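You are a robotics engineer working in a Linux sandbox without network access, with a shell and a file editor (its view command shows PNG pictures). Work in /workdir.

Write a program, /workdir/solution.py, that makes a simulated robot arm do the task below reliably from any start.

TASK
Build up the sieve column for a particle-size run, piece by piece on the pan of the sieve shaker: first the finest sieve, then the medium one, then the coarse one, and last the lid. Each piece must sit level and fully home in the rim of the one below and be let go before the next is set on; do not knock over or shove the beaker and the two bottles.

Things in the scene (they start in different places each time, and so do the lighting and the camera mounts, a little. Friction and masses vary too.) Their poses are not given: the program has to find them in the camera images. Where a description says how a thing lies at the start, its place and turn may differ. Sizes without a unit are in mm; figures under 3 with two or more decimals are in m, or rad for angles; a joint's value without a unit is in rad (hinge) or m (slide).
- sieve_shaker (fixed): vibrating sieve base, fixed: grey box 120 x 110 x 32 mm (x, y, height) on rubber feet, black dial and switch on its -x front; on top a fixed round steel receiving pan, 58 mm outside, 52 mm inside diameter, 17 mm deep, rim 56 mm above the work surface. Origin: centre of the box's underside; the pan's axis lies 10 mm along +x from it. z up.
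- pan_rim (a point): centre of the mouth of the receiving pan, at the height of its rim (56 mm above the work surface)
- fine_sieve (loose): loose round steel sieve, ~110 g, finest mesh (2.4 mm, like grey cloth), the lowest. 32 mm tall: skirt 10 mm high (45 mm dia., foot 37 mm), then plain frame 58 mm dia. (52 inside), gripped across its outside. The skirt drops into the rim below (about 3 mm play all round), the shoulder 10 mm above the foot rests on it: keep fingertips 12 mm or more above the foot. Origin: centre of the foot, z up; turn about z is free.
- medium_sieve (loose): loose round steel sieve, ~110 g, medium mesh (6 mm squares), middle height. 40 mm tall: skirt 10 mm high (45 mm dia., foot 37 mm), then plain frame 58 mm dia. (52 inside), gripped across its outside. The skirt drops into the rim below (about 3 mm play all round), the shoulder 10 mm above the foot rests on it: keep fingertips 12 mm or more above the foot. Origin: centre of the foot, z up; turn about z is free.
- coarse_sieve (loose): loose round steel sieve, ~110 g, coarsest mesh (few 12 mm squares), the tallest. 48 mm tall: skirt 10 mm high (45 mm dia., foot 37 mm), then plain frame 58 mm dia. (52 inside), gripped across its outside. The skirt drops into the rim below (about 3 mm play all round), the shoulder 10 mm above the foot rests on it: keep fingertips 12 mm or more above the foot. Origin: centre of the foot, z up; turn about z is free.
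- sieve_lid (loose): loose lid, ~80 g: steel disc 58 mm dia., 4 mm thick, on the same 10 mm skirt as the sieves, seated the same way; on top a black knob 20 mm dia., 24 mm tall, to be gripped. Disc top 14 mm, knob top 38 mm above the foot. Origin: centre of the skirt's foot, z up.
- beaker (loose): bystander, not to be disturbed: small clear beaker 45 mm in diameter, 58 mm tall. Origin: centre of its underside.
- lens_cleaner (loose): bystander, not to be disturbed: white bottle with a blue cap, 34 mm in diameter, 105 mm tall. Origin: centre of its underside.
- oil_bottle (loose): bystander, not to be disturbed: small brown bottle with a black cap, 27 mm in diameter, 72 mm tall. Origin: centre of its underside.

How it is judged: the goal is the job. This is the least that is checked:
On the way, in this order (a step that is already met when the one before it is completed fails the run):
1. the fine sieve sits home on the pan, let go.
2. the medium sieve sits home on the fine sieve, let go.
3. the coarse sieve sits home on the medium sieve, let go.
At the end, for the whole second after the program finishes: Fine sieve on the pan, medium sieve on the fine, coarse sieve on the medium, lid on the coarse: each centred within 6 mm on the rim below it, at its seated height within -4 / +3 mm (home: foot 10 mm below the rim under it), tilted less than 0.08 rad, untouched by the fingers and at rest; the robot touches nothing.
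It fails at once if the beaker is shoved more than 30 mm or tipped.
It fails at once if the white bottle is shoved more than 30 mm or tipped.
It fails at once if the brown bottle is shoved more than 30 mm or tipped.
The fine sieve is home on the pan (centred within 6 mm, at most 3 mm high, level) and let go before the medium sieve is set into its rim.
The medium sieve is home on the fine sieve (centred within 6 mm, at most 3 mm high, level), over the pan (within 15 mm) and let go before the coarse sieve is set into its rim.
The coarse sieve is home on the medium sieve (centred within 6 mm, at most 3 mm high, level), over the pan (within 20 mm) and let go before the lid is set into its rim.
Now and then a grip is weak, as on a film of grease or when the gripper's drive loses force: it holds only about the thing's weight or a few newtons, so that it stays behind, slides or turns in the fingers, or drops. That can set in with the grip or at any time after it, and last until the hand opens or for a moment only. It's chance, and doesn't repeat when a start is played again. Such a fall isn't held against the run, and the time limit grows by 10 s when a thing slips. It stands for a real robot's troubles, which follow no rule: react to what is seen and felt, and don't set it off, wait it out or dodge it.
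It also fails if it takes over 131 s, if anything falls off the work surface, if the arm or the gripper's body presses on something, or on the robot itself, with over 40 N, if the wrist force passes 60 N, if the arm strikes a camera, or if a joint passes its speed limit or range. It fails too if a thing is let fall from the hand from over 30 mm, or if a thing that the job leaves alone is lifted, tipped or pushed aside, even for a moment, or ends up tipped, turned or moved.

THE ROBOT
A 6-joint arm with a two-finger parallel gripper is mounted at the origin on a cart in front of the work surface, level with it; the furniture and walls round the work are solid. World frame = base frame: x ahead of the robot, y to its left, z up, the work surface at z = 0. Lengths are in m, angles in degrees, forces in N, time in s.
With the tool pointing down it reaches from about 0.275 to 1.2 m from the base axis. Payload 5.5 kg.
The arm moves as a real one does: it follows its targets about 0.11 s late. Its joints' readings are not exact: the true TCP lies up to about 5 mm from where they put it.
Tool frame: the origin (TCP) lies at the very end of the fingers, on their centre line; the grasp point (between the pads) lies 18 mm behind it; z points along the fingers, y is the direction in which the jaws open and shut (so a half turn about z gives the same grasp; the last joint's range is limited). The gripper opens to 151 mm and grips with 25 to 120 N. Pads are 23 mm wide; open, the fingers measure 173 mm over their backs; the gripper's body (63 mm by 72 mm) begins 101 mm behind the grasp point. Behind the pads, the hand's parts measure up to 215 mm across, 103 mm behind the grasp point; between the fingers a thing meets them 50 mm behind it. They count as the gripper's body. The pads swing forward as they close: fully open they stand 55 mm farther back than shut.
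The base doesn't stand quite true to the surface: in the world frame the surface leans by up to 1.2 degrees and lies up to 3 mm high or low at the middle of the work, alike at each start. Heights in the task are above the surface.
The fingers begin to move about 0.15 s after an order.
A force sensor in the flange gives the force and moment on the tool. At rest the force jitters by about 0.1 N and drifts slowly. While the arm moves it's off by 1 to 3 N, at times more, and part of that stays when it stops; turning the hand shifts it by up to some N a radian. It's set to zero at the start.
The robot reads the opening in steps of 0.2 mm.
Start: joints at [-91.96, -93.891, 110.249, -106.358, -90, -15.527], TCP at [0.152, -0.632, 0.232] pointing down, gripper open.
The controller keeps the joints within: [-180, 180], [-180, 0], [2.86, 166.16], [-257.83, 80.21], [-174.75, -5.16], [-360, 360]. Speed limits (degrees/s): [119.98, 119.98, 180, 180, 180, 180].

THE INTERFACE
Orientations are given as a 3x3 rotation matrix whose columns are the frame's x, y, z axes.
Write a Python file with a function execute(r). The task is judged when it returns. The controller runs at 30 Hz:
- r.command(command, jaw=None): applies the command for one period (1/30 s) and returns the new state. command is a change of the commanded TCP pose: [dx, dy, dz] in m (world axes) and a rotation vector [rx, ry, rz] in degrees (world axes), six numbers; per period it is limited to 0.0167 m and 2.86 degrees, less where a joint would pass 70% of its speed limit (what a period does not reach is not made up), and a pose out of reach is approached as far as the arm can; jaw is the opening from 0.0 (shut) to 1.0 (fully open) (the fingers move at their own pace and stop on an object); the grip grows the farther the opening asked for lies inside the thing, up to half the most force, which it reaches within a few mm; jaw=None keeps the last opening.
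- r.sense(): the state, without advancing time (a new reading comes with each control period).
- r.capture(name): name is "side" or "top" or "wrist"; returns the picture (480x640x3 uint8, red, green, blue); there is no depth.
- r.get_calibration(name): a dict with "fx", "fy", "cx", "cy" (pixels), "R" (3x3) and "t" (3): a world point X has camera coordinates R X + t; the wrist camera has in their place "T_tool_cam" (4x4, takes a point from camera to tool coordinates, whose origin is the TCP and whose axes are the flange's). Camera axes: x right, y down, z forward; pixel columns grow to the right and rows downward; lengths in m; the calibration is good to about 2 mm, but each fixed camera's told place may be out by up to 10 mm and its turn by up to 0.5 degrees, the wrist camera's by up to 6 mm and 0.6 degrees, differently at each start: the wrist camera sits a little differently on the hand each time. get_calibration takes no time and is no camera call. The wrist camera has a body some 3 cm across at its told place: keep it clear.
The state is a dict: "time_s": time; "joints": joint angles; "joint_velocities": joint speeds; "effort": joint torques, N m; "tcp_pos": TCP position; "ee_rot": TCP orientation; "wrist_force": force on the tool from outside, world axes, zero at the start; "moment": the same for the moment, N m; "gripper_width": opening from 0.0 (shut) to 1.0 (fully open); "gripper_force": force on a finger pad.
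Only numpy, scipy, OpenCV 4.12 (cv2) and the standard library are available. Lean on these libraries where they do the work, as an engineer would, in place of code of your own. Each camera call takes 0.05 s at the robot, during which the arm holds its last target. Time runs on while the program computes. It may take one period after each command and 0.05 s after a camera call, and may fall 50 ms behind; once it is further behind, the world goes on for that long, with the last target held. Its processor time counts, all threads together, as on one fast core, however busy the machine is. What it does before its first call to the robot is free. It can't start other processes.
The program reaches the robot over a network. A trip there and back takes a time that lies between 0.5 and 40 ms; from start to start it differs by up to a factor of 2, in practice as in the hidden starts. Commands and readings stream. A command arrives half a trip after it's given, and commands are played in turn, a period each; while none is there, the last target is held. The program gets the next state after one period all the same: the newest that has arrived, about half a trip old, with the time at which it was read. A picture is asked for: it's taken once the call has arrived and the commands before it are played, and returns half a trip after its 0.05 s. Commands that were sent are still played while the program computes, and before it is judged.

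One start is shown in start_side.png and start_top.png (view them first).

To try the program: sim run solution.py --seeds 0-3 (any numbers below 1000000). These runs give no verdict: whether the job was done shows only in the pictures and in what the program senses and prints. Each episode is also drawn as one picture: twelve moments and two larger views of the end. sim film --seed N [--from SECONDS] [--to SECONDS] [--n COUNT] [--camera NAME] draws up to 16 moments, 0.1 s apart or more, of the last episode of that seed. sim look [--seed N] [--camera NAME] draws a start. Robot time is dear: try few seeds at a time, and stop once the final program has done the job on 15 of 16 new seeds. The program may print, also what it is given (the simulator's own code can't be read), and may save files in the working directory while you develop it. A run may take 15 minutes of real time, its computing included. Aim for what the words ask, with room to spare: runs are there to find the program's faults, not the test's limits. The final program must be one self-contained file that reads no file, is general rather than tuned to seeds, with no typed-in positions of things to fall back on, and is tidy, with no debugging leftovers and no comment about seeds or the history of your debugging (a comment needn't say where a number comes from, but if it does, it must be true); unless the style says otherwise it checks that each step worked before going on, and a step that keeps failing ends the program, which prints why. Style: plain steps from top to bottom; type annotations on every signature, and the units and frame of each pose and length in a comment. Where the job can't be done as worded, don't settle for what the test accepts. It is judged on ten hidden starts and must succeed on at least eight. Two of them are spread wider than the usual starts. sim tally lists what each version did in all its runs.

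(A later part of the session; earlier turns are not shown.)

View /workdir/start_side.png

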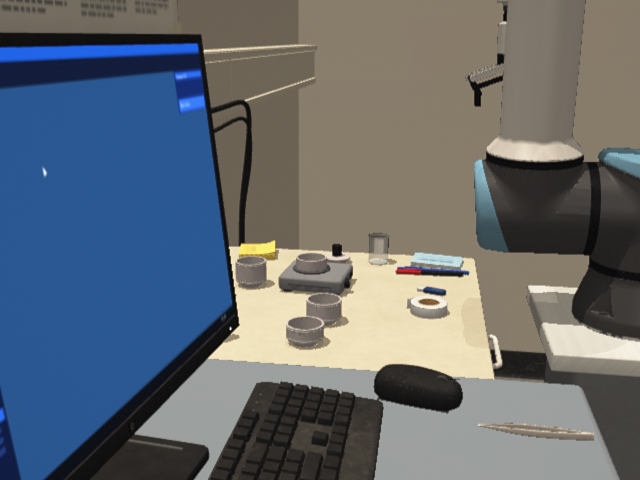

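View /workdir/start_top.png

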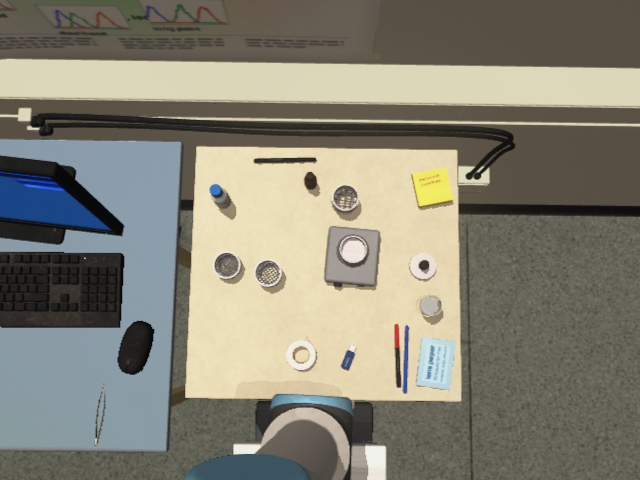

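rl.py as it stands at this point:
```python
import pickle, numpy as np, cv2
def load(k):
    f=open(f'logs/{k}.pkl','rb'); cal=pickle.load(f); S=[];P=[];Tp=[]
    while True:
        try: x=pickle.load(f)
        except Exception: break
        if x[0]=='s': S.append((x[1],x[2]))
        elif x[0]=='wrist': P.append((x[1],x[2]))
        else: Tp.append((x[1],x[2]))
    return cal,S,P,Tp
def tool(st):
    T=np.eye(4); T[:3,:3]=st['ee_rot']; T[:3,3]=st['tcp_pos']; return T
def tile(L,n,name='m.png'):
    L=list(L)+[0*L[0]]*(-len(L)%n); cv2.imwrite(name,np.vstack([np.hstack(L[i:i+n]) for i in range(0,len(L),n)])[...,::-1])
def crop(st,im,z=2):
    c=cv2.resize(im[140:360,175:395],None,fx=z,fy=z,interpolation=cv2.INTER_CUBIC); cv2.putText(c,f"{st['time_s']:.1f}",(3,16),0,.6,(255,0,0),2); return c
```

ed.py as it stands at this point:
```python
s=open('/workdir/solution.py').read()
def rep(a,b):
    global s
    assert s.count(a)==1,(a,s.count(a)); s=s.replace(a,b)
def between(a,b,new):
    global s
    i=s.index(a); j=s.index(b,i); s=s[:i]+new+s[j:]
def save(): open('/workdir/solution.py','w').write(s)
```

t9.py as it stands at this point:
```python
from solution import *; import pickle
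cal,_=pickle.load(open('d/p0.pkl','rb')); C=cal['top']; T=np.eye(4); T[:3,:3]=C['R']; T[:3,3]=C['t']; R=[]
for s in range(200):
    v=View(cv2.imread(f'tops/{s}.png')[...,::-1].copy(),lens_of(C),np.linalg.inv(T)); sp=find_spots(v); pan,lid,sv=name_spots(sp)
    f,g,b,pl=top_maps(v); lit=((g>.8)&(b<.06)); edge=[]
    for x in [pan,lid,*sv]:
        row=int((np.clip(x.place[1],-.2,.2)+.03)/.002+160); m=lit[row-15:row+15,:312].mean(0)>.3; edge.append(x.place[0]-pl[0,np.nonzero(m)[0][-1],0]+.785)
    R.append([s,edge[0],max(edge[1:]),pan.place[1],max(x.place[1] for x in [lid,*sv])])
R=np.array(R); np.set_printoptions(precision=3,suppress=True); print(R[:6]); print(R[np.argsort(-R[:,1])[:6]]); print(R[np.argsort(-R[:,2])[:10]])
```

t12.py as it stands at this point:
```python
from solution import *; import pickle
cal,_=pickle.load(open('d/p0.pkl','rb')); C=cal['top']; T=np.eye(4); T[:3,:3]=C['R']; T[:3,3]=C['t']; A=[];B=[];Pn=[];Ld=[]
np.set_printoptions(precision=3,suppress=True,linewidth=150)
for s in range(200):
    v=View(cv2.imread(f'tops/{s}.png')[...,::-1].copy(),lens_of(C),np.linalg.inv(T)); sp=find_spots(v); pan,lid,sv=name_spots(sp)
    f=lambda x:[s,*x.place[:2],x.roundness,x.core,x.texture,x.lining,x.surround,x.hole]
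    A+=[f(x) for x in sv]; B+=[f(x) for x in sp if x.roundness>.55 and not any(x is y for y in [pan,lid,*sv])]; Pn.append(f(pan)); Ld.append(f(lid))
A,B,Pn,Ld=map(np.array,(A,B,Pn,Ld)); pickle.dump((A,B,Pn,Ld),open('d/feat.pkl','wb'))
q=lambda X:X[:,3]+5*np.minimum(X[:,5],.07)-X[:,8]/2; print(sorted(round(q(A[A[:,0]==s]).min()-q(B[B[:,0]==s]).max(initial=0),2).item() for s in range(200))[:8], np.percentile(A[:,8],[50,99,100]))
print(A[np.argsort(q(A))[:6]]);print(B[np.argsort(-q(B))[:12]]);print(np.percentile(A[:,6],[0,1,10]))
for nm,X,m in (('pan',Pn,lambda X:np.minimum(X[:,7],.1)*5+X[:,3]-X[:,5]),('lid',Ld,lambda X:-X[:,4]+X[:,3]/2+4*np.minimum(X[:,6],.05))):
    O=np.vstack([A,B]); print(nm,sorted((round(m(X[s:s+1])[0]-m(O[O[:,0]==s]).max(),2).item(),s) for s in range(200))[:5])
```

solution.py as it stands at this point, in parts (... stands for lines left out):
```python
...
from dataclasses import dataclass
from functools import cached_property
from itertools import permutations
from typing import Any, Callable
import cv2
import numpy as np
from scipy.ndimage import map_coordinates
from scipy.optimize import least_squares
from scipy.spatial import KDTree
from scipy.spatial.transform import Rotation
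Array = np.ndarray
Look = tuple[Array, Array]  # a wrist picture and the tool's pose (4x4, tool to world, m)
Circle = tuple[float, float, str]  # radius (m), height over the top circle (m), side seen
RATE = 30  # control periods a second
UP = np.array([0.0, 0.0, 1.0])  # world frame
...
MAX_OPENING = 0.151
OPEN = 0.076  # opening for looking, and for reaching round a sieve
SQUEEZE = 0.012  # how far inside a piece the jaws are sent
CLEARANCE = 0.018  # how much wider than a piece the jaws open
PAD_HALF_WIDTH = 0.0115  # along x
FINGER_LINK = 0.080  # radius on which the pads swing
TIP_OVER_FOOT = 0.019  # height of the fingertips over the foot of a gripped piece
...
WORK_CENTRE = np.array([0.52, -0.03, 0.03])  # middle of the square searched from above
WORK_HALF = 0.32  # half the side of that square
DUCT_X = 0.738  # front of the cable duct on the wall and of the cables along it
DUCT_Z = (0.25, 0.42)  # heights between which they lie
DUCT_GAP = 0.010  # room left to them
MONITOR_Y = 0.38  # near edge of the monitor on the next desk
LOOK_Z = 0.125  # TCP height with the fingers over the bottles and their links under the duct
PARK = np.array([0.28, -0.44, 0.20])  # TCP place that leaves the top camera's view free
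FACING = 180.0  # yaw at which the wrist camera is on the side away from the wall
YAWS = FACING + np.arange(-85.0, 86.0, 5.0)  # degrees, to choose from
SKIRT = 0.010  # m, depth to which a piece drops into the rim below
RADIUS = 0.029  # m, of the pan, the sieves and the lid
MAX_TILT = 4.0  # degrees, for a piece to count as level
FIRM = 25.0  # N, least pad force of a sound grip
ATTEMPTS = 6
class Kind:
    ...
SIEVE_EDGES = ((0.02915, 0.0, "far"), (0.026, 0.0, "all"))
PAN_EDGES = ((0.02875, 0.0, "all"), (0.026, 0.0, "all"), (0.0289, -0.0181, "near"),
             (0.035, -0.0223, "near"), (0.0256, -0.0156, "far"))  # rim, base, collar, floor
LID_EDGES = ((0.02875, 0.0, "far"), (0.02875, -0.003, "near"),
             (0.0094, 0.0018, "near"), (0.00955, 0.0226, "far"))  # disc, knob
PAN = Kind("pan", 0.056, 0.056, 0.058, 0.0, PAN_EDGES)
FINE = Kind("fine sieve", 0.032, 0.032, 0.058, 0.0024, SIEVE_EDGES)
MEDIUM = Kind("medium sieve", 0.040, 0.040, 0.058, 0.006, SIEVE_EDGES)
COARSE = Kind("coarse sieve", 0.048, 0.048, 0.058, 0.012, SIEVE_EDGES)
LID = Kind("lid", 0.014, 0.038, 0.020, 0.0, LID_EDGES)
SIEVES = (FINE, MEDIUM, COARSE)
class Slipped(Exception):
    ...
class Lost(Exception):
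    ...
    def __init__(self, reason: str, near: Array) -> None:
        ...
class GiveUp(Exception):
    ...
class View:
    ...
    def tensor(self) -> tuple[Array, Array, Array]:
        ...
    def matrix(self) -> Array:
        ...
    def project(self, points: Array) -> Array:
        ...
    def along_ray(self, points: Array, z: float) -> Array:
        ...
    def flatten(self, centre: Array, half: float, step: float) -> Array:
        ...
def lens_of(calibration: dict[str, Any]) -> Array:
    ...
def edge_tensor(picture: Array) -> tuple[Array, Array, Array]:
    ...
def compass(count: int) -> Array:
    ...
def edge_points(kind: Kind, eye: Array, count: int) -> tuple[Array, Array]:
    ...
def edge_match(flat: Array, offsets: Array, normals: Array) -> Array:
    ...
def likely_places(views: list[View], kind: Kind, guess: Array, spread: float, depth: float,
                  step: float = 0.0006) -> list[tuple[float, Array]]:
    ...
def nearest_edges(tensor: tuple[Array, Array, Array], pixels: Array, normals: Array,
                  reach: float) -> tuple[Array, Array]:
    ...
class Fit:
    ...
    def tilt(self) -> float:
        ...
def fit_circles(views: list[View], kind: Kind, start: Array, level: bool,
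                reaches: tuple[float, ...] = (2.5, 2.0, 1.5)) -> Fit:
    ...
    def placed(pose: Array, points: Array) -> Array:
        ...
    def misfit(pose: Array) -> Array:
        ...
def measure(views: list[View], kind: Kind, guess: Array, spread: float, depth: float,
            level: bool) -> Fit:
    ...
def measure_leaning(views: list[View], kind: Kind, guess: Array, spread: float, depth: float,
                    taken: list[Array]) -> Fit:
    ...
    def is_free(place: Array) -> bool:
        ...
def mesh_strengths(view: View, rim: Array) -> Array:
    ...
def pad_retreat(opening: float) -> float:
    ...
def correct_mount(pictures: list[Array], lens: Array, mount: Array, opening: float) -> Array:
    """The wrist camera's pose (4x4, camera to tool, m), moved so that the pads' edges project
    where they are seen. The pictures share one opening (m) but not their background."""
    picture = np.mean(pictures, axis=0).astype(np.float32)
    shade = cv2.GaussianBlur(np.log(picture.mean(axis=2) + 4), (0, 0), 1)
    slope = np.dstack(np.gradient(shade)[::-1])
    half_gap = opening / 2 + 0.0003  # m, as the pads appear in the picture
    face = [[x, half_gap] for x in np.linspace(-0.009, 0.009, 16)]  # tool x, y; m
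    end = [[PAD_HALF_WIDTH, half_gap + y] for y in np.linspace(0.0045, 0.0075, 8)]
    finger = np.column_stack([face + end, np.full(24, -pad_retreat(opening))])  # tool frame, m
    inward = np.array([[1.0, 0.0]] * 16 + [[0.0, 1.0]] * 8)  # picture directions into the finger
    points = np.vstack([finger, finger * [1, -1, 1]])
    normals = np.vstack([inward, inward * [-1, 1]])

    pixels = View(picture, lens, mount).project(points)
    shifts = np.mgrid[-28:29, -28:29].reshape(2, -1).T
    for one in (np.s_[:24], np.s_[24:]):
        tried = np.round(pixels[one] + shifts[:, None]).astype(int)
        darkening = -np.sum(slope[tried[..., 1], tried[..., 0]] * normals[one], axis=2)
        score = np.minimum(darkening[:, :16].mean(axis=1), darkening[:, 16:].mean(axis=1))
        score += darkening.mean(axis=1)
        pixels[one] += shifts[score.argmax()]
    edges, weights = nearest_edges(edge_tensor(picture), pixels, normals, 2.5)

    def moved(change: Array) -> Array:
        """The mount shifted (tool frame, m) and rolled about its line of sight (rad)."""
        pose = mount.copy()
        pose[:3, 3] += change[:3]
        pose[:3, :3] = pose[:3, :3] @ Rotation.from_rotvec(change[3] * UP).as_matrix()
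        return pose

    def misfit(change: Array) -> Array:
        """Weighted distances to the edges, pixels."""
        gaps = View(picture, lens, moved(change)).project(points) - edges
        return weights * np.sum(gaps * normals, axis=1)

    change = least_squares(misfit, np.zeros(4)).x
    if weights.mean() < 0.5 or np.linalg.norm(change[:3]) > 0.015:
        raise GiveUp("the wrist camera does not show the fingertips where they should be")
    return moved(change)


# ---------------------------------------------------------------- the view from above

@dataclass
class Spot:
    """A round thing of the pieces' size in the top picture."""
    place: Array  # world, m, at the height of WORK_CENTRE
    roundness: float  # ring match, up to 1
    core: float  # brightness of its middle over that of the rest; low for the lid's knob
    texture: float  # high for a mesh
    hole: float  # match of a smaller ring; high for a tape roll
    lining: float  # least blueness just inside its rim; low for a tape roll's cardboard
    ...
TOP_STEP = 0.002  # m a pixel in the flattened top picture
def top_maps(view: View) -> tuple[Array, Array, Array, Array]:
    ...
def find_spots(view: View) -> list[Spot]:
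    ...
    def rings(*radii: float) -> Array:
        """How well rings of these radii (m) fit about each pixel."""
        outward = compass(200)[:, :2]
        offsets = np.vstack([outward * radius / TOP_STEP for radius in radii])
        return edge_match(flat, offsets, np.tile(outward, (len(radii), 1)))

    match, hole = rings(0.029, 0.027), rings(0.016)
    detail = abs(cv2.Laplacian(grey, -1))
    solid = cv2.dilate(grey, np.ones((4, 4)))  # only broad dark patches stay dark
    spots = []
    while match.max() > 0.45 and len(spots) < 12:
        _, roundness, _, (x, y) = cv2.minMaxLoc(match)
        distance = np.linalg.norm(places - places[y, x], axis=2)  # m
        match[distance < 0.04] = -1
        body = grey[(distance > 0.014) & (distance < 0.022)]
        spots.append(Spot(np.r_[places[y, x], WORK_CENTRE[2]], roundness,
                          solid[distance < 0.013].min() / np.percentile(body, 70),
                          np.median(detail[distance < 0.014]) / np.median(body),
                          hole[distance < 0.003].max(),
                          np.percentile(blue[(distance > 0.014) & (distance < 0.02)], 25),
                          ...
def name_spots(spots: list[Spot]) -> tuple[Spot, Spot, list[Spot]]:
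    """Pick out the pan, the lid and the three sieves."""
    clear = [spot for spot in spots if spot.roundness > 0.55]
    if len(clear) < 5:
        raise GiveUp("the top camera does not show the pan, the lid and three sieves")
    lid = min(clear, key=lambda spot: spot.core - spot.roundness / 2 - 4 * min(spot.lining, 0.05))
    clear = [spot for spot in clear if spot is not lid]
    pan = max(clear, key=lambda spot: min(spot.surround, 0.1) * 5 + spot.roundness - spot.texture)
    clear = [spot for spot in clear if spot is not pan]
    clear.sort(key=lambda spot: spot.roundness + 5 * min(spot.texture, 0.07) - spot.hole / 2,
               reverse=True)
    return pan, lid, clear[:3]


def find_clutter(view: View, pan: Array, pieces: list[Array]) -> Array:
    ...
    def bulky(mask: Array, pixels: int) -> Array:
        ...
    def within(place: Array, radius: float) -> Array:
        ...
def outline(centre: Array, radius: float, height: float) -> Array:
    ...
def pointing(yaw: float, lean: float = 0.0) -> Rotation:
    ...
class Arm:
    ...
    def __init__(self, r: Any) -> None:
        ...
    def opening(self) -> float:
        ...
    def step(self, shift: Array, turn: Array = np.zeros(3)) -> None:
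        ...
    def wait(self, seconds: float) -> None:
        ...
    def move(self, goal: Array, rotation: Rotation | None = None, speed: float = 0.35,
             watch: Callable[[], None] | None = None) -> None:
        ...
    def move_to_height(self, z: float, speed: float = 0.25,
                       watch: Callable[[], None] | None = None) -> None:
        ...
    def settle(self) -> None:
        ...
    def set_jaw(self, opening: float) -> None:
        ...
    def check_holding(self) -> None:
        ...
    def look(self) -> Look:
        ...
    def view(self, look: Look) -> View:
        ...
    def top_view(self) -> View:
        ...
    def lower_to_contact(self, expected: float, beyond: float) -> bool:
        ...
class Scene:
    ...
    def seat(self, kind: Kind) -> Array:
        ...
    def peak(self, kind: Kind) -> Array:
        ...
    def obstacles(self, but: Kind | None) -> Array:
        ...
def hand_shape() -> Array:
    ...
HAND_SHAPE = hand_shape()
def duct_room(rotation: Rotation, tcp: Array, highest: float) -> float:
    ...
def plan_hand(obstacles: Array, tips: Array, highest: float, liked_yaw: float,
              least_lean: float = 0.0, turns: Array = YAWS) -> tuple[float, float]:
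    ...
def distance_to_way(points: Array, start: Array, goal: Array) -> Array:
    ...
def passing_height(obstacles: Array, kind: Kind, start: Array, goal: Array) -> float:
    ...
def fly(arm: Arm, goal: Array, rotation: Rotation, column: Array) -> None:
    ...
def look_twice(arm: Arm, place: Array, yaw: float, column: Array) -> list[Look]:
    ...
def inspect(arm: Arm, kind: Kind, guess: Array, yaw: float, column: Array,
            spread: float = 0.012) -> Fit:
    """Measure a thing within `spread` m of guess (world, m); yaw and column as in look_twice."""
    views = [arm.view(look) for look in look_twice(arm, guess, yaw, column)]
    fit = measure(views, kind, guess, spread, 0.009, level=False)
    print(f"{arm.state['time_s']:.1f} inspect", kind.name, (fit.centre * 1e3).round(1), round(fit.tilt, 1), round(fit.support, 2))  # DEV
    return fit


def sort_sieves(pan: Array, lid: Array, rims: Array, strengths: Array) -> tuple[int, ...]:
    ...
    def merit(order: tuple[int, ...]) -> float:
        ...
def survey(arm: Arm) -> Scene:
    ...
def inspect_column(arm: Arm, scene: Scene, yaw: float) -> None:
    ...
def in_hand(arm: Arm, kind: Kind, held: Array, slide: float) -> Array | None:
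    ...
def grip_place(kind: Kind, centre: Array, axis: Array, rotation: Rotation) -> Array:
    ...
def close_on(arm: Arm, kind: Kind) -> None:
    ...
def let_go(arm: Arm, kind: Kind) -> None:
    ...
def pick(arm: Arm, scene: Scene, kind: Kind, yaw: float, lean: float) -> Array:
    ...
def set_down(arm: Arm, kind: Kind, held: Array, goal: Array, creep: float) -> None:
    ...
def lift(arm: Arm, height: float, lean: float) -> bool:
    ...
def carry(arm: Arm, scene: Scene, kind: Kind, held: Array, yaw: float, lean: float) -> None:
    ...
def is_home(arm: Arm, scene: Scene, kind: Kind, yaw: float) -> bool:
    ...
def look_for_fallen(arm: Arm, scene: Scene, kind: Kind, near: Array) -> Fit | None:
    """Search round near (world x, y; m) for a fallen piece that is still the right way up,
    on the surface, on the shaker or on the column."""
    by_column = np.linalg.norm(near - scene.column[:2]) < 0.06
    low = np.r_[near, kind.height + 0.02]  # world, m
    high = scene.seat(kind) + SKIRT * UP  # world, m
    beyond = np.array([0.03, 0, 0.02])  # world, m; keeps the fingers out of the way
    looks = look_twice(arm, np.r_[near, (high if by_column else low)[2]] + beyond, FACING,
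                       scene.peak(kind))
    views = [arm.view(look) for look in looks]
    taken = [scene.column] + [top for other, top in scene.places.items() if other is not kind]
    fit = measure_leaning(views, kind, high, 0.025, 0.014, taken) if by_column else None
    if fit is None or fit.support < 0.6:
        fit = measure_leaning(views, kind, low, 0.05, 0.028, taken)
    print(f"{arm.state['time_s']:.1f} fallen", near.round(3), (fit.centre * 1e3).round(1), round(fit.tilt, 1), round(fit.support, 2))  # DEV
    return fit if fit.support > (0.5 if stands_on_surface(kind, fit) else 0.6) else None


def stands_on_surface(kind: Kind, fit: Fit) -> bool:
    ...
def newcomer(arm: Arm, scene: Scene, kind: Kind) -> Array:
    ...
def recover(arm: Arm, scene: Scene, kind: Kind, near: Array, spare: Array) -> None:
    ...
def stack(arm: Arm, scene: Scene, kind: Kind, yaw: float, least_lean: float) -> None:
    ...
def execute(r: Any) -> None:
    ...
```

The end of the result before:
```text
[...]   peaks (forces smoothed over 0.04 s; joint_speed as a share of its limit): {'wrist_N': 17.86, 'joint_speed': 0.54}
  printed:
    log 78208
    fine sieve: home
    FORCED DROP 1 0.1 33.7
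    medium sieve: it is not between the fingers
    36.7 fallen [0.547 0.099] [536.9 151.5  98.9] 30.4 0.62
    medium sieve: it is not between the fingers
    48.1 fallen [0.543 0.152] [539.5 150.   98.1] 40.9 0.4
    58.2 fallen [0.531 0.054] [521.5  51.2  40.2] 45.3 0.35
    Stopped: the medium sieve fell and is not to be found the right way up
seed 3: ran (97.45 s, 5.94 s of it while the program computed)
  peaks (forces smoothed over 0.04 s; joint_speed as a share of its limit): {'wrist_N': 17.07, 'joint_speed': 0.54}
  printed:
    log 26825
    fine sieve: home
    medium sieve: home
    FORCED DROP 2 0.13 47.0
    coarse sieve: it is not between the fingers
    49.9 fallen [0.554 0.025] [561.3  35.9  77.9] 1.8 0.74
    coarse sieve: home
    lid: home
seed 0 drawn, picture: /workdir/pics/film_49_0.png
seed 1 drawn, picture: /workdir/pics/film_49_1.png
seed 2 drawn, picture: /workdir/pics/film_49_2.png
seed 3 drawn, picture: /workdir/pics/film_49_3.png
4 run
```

```bash
cd /workdir; cp work.py solution.py; python3 -c "
from rl import *
L=[]
def add(k,ts):
    c,S,P,T=load(k)
    for t in ts:
        st,im=min(P,key=lambda p:abs(p[0]['time_s']-t)); im=im[:360,80:560].copy(); cv2.putText(im,f\"{k} {st['time_s']:.1f}\",(3,20),0,.7,(255,0,0),2); L.append(im)
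add(56470,[68.6,77.7]);add(78208,[35.9,36.7,48.1,58.2])
tile(L,3)"
cat > t13.py <<'E'
from solution import *; import pickle
cal,_=pickle.load(open('d/p0.pkl','rb')); C=cal['top']; T=np.eye(4); T[:3,:3]=C['R']; T[:3,3]=C['t']; A=[];B=[]
np.set_printoptions(precision=3,suppress=True,linewidth=150)
for s in range(200):
    v=View(cv2.imread(f'tops/{s}.png')[...,::-1].copy(),lens_of(C),np.linalg.inv(T)); sp=find_spots(v); pan,lid,sv=name_spots(sp); fl,g,b,pl=top_maps(v)
    def f(x):
        d=np.linalg.norm(pl-x.place[:2],axis=2); return [s,*x.place[:2],x.roundness,x.texture,x.lining,np.percentile(g[(d>.019)&(d<.025)],50)/np.median(g[(d>.036)&(d<.044)]),np.median(abs(cv2.Laplacian(g,-1))[(d>.019)&(d<.025)])/np.median(g[(d>.019)&(d<.025)])]
    A+=[f(x) for x in sv]; B+=[f(x) for x in sp if x.roundness>.55 and not any(x is y for y in [pan,lid,*sv])]
A,B=np.array(A),np.array(B); pickle.dump((A,B),open('d/feat.pkl','wb'))
print(np.percentile(A[:,3:],[0,1,50,99,100],axis=0)); H=B[B[:,3]>.72]; print(np.percentile(H[:,3:],[0,1,50,99,100],axis=0)); print(A[A[:,1]<.39]);print(H[H[:,1]>.39][:,1:].mean(0),len(H[H[:,1]>.39]))
for nm,q in dict(a=lambda X:X[:,3]+6*np.minimum(X[:,4],.1)+3*np.minimum(X[:,5],0),b=lambda X:X[:,3]+5*np.minimum(X[:,4],.07)+3*np.minimum(X[:,7],.12),c=lambda X:X[:,3]+5*np.minimum(X[:,4],.07)-.6*np.clip(X[:,6],.7,1),d=lambda X:X[:,3]+5*np.minimum(X[:,4],.07)-.6*np.clip(X[:,6],.7,1)+np.minimum(X[:,5],0)).items():
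    print(nm,sorted((round(q(A[A[:,0]==s]).min()-q(B[B[:,0]==s]).max(initial=0),2).item(),s) for s in range(200))[:6])
E
python3 t13.py
```

View /workdir/m.png

```text
[[ 0.729  0.039 -0.06   0.382  0.103]
 [ 0.78   0.062 -0.039  0.427  0.133]
 [ 0.881  0.193  0.034  0.551  0.253]
 [ 0.937  0.381  0.123  0.758  0.396]
 [ 0.962  0.439  0.136  1.11   0.434]]
[[ 0.721  0.006 -0.151  0.575  0.004]
 [ 0.724  0.006 -0.117  0.715  0.005]
 [ 0.898  0.014 -0.051  1.1    0.012]
 [ 0.953  0.055  0.043  1.446  0.138]
 [ 0.964  0.177  0.097  1.85   0.148]]
[[ 73.      0.386   0.26    0.893   0.297   0.024   0.508   0.349]
 [109.      0.374   0.23    0.89    0.328   0.036   0.641   0.378]
 [167.      0.38    0.234   0.874   0.207   0.023   0.53    0.369]]
[ 0.583 -0.212  0.788  0.014  0.003  0.784  0.089] 69
a [(0.02, 190), (0.07, 49), (0.08, 8), (0.09, 90), (0.1, 128), (0.12, 34)]
b [(0.1, 128), (0.22, 49), (0.22, 182), (0.23, 118), (0.24, 32), (0.24, 101)]
c [(0.07, 49), (0.1, 128), (0.15, 26), (0.15, 51), (0.15, 186), (0.16, 68)]
d [(0.07, 49), (0.1, 128), (0.15, 26), (0.17, 8), (0.17, 190), (0.18, 34)]
```

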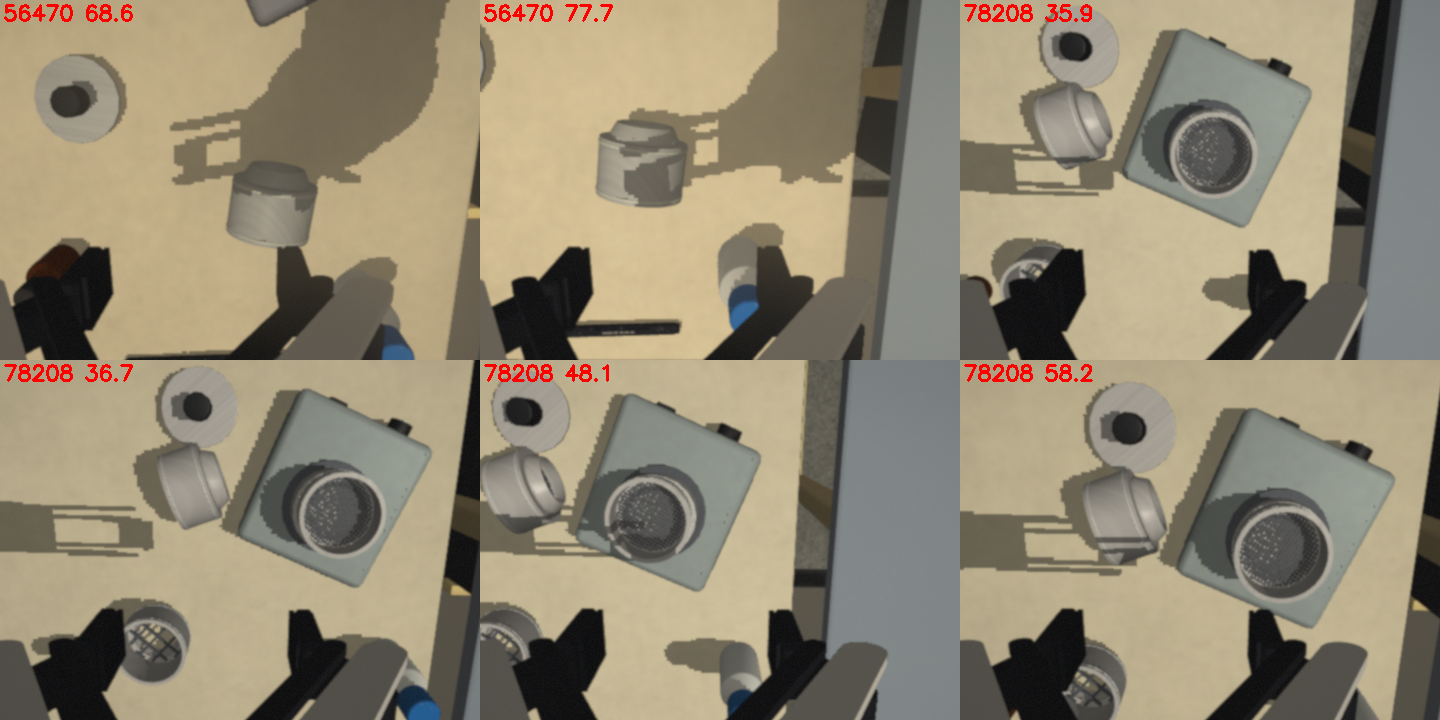

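```bash
cd /workdir; python3 - <<'E'
from ed import *
rep("    lining: float","    wall: float  # texture towards its rim; high for a sieve, low for a tape roll\n    lining: float")
rep("np.median(body),\n","np.median(body),\n                          np.median(detail[edge]) / np.median(grey[edge]),\n")
rep("        spots.append(Spot(","        edge = (distance > 0.019) & (distance < 0.025)\n        spots.append(Spot(")
between("    clear.sort(","    return pan, lid",'''    clear.sort(key=lambda spot: spot.roundness + 5 * min(spot.texture, 0.07)
               + 3 * min(spot.wall, 0.12), reverse=True)
''')
between("    fit = measure_leaning(views, kind, high","    if fit is None or fit.support < 0.6",'''    fit = None
    if by_column:
        rim = measure(views, scene.column_kind, scene.column, 0.006, 0.003, level=True)
        if rim.support < 0.55:  # something covers it
            fit = measure_leaning(views, kind, high, 0.025, 0.014, taken)
''')
save()
E
cp solution.py work.py
cat > t14.py <<'E'
from solution import *; from rl import *
import pickle
cal,_=pickle.load(open('d/p0.pkl','rb')); C=cal['top']; T=np.eye(4); T[:3,:3]=C['R']; T[:3,3]=C['t']; A,B=pickle.load(open('d/feat.pkl','rb')); bad=0
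for s in range(200):
    sv=name_spots(find_spots(View(cv2.imread(f'tops/{s}.png')[...,::-1].copy(),lens_of(C),np.linalg.inv(T))))[2]
    bad+=not np.allclose(sorted(x.place[0]+x.place[1] for x in sv),sorted(A[A[:,0]==s][:,1:3].sum(1)))
print('changed',bad)
for k,kind,t,col in [(33704,COARSE,68.5,[.5686,-.1397,.1428]),(69274,MEDIUM,66.6,[.5145,-.1518,.105]),(78208,FINE,36.7,[.541,.151,.0776])]:
    cal,S,P,_=load(k); K=lens_of(cal['wrist']); M=correct_mount([p[1] for p in P[:10]],K,cal['wrist']['T_tool_cam'],P[4][0]['gripper_width']*.151)
    V=[View(im,K,tool(st)@M) for st,im in P if t-1.2<st['time_s']<t+.1]; print(k,len(V),measure(V,kind,np.array(col),.006,.003,True).support)
E
python3 t14.py
grep -v "# DEV" work.py > solution.py; python3 - <<'E'
s=open('/workdir/solution.py').read()
s=s.replace("""    fit = measure(views, kind, guess, spread, 0.009, level=False)
    return fit""","""    return measure(views, kind, guess, spread, 0.009, level=False)""")
open('/workdir/solution.py','w').write(s)
import ast
for n in ast.walk(ast.parse(s)):
    if isinstance(n,ast.FunctionDef) and (n.returns is None or any(a.annotation is None and a.arg!='self' for a in n.args.args)): print('unannotated',n.name)
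E
awk 'length>100{print FILENAME":"FNR}' solution.py; grep -n "print(\|DEV\|seed" solution.py; sim run solution.py --seeds 2000-2007 | grep -v "drawn\|printed\|sieve: home"
```

```text
changed 0
33704 2 0.44871794871794873
69274 2 0.33047210300429186
78208 2 0.9831223628691983
1006:            print(f"{kind.name}: {trouble}")
1008:            print(f"{kind.name}: {trouble}")
1028:            print(f"{kind.name}: home")
1030:        print(f"Stopped: {reason}")
seed 2000: ran (77.88 s, 4.02 s of it while the program computed)
  peaks (forces smoothed over 0.04 s; joint_speed as a share of its limit): {'wrist_N': 17.56, 'joint_speed': 0.49}
    fine sieve: it did not come up firmly with the hand
    lid: home
seed 2001: ran (74.19 s, 3.77 s of it while the program computed)
  peaks (forces smoothed over 0.04 s; joint_speed as a share of its limit): {'wrist_N': 16.27, 'joint_speed': 0.48}
    lid: home
seed 2002: ran (74.85 s, 3.66 s of it while the program computed)
  peaks (forces smoothed over 0.04 s; joint_speed as a share of its limit): {'wrist_N': 17.76, 'joint_speed': 0.53}
    lid: home
seed 2003: ran (71.37 s, 3.4 s of it while the program computed)
  peaks (forces smoothed over 0.04 s; joint_speed as a share of its limit): {'wrist_N': 17.5, 'joint_speed': 0.47}
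    lid: home
seed 2004: ran (69.38 s, 3.56 s of it while the program computed)
  peaks (forces smoothed over 0.04 s; joint_speed as a share of its limit): {'wrist_N': 17.03, 'joint_speed': 0.53}
    lid: home
seed 2005: ran (71.13 s, 3.34 s of it while the program computed)
  peaks (forces smoothed over 0.04 s; joint_speed as a share of its limit): {'wrist_N': 17.63, 'joint_speed': 0.51}
    lid: home
seed 2006: ran (69.48 s, 3.49 s of it while the program computed)
  peaks (forces smoothed over 0.04 s; joint_speed as a share of its limit): {'wrist_N': 16.14, 'joint_speed': 0.47}
    lid: home
seed 2007: ran (71.36 s, 3.62 s of it while the program computed)
  peaks (forces smoothed over 0.04 s; joint_speed as a share of its limit): {'wrist_N': 15.76, 'joint_speed': 0.47}
    lid: home
8 run
```

```bash
cd /workdir; sim run solution.py --seeds 2008-2015 | grep -v "drawn\|printed\|sieve: home"; python3 - <<'E'
import cv2,glob,os,subprocess,numpy as np
E=[];D=[]
for s in range(2000,2016):
    f=max(glob.glob(f'pics/film_*_{s}.png'),key=os.path.getmtime); im=cv2.imread(f)
    side=cv2.resize(im[490:630,990:1160],None,fx=1.8,fy=1.8,interpolation=cv2.INTER_CUBIC)[:252,:240]
    w=cv2.resize(im[700:1015,140:440],(240,252)); t=np.hstack([side,w]); cv2.putText(t,str(s),(3,18),0,.6,(0,0,255),2); E.append(t)
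    p=subprocess.run(['sim','look','--seed',str(s),'--camera','top'],capture_output=True,text=True).stdout.split()[-1]
    a=cv2.resize(cv2.imread(p),(600,450))[115:395,160:460]; b=im[675:1125,600:][115:395,160:460]
    ga,gb=[cv2.cvtColor(x,cv2.COLOR_BGR2GRAY).astype(float) for x in (a,b)]; gb*=np.percentile(ga,75)/np.percentile(gb,75)
    D.append(cv2.resize(np.dstack([gb,gb,ga]).clip(0,255).astype(np.uint8),None,fx=1.6,fy=1.6))
for n,L in (('m.png',E),('m2.png',D)): cv2.imwrite(n,np.vstack([np.hstack(L[i:i+4]) for i in range(0,16,4)]))
E
sim tally | tail -8
```

View /workdir/m.png

View /workdir/m2.png

```text
seed 2008: ran (73.39 s, 3.61 s of it while the program computed)
  peaks (forces smoothed over 0.04 s; joint_speed as a share of its limit): {'wrist_N': 17.01, 'joint_speed': 0.52}
    lid: home
seed 2009: ran (73.59 s, 3.69 s of it while the program computed)
  peaks (forces smoothed over 0.04 s; joint_speed as a share of its limit): {'wrist_N': 17.02, 'joint_speed': 0.5}
    lid: home
seed 2010: ran (82.48 s, 3.78 s of it while the program computed)
  peaks (forces smoothed over 0.04 s; joint_speed as a share of its limit): {'wrist_N': 14.62, 'joint_speed': 0.51}
    medium sieve: it did not come up firmly with the hand
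    lid: home
seed 2011: ran (77.99 s, 3.84 s of it while the program computed)
  peaks (forces smoothed over 0.04 s; joint_speed as a share of its limit): {'wrist_N': 15.91, 'joint_speed': 0.51}
    lid: it did not come up firmly with the hand
    lid: home
seed 2012: ran (70.26 s, 3.45 s of it while the program computed)
  peaks (forces smoothed over 0.04 s; joint_speed as a share of its limit): {'wrist_N': 16.85, 'joint_speed': 0.53}
    lid: home
seed 2013: ran (72.09 s, 3.31 s of it while the program computed)
  peaks (forces smoothed over 0.04 s; joint_speed as a share of its limit): {'wrist_N': 16.98, 'joint_speed': 0.49}
    lid: home
seed 2014: ran (71.54 s, 3.63 s of it while the program computed)
  peaks (forces smoothed over 0.04 s; joint_speed as a share of its limit): {'wrist_N': 16.13, 'joint_speed': 0.49}
    lid: home
seed 2015: ran (75.6 s, 3.71 s of it while the program computed)
  peaks (forces smoothed over 0.04 s; joint_speed as a share of its limit): {'wrist_N': 17.46, 'joint_speed': 0.53}
    lid: home
8 run
version 6, dev.py: 6 runs, on seeds 0-5; peak wrist force 19 N, highest fall 0 mm, largest shift of a thing to be left alone 0 mm
version 7, devdrop.py: 2 runs, on seeds 0-1; peak wrist force 21 N, highest fall 43 mm, largest shift of a thing to be left alone 0 mm
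version 8, devdrop.py: 6 runs, on seeds 0-5; peak wrist force 42 N, highest fall 118 mm, largest shift of a thing to be left alone 0 mm
version 9, dev.py: 8 runs, on seeds 20,23,25,41,71,136,164,167; peak wrist force 44 N, highest fall 11 mm, largest shift of a thing to be left alone 0 mm
version 10, dev.py: 6 runs, on seeds 25,38,59,152,164,167; peak wrist force 18 N, highest fall 0 mm, largest shift of a thing to be left alone 0 mm
version 11, solution.py: 8 runs, on seeds 1000-1007; peak wrist force 18 N, highest fall 0 mm, largest shift of a thing to be left alone 0 mm
version 12, devdrop.py: 4 runs, on seeds 0-3; peak wrist force 19 N, highest fall 94 mm, largest shift of a thing to be left alone 0 mm
version 13, solution.py as it stands: 16 runs, on seeds 2000-2015; peak wrist force 18 N, highest fall 0 mm, largest shift of a thing to be left alone 0 mm
```

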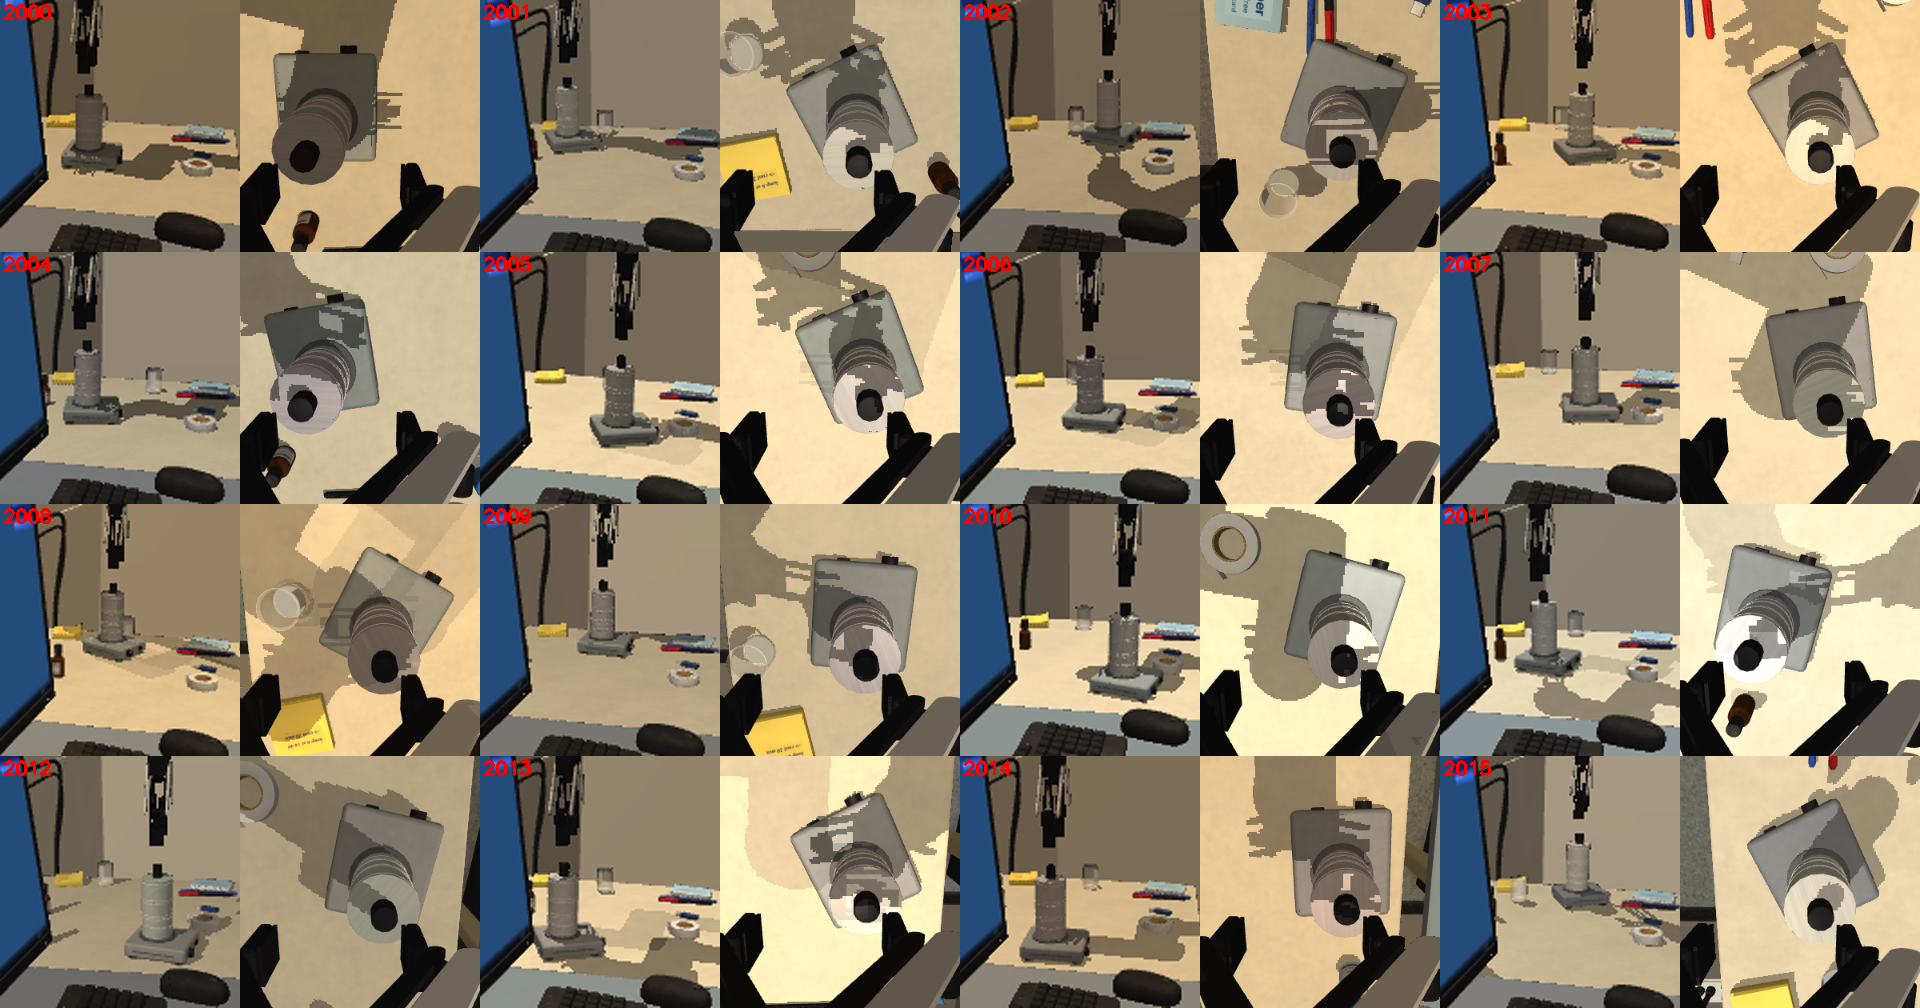

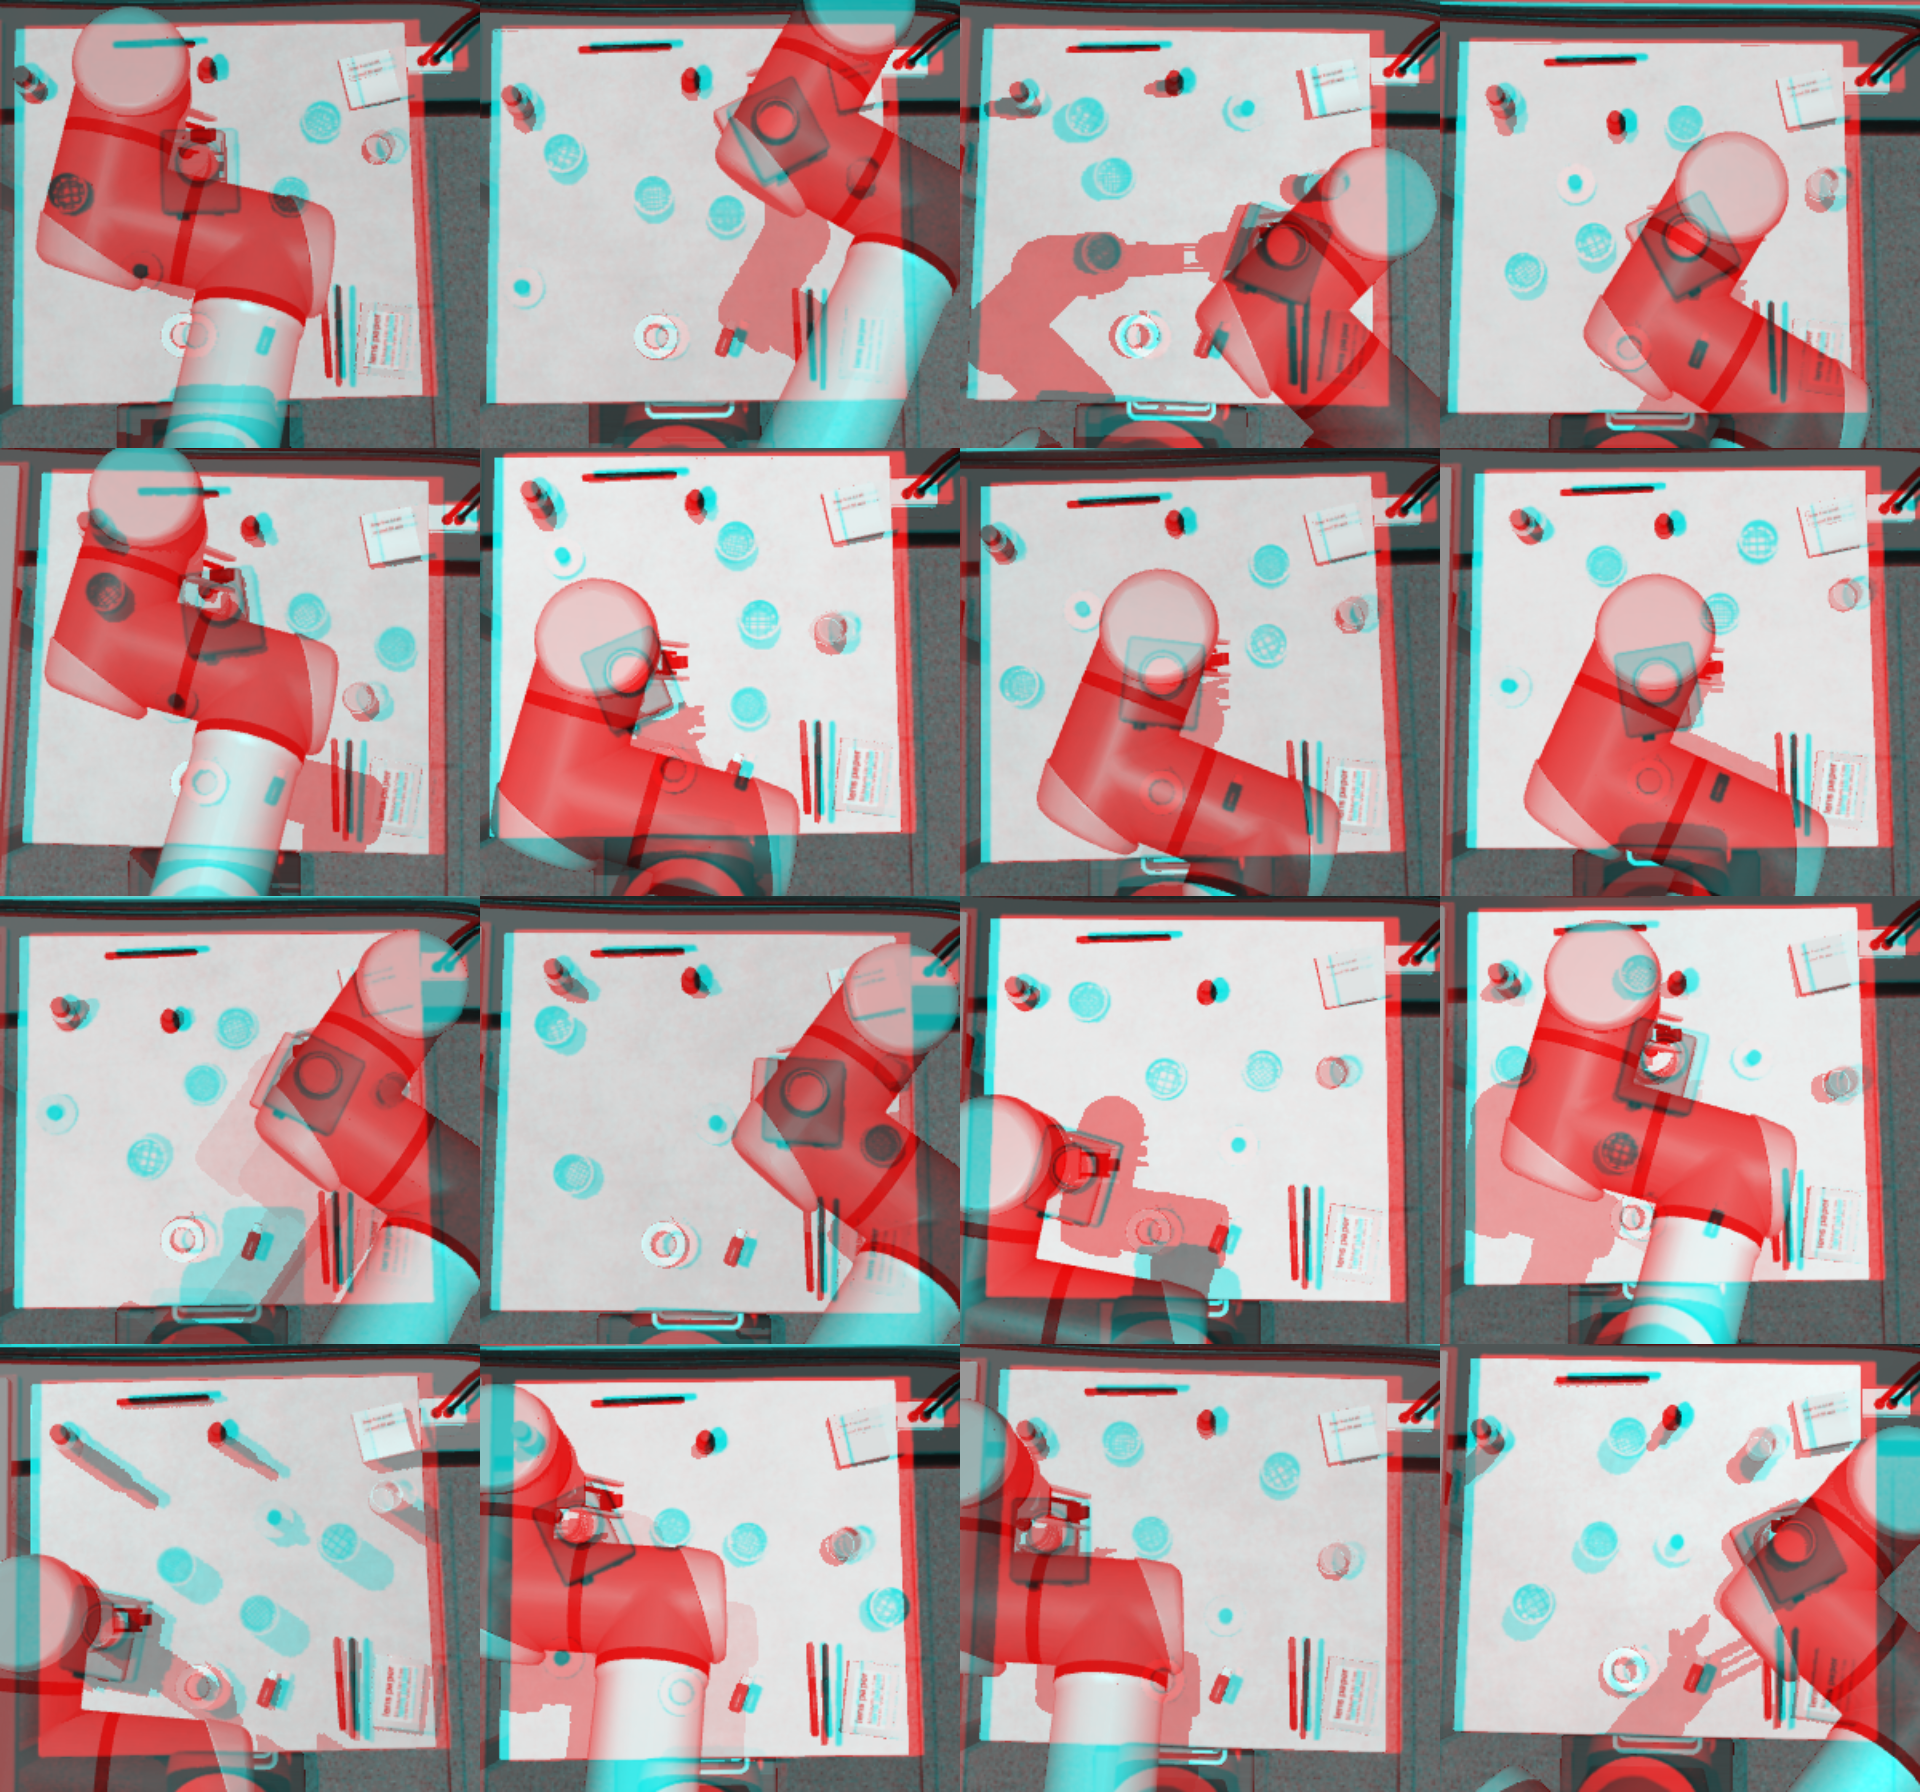

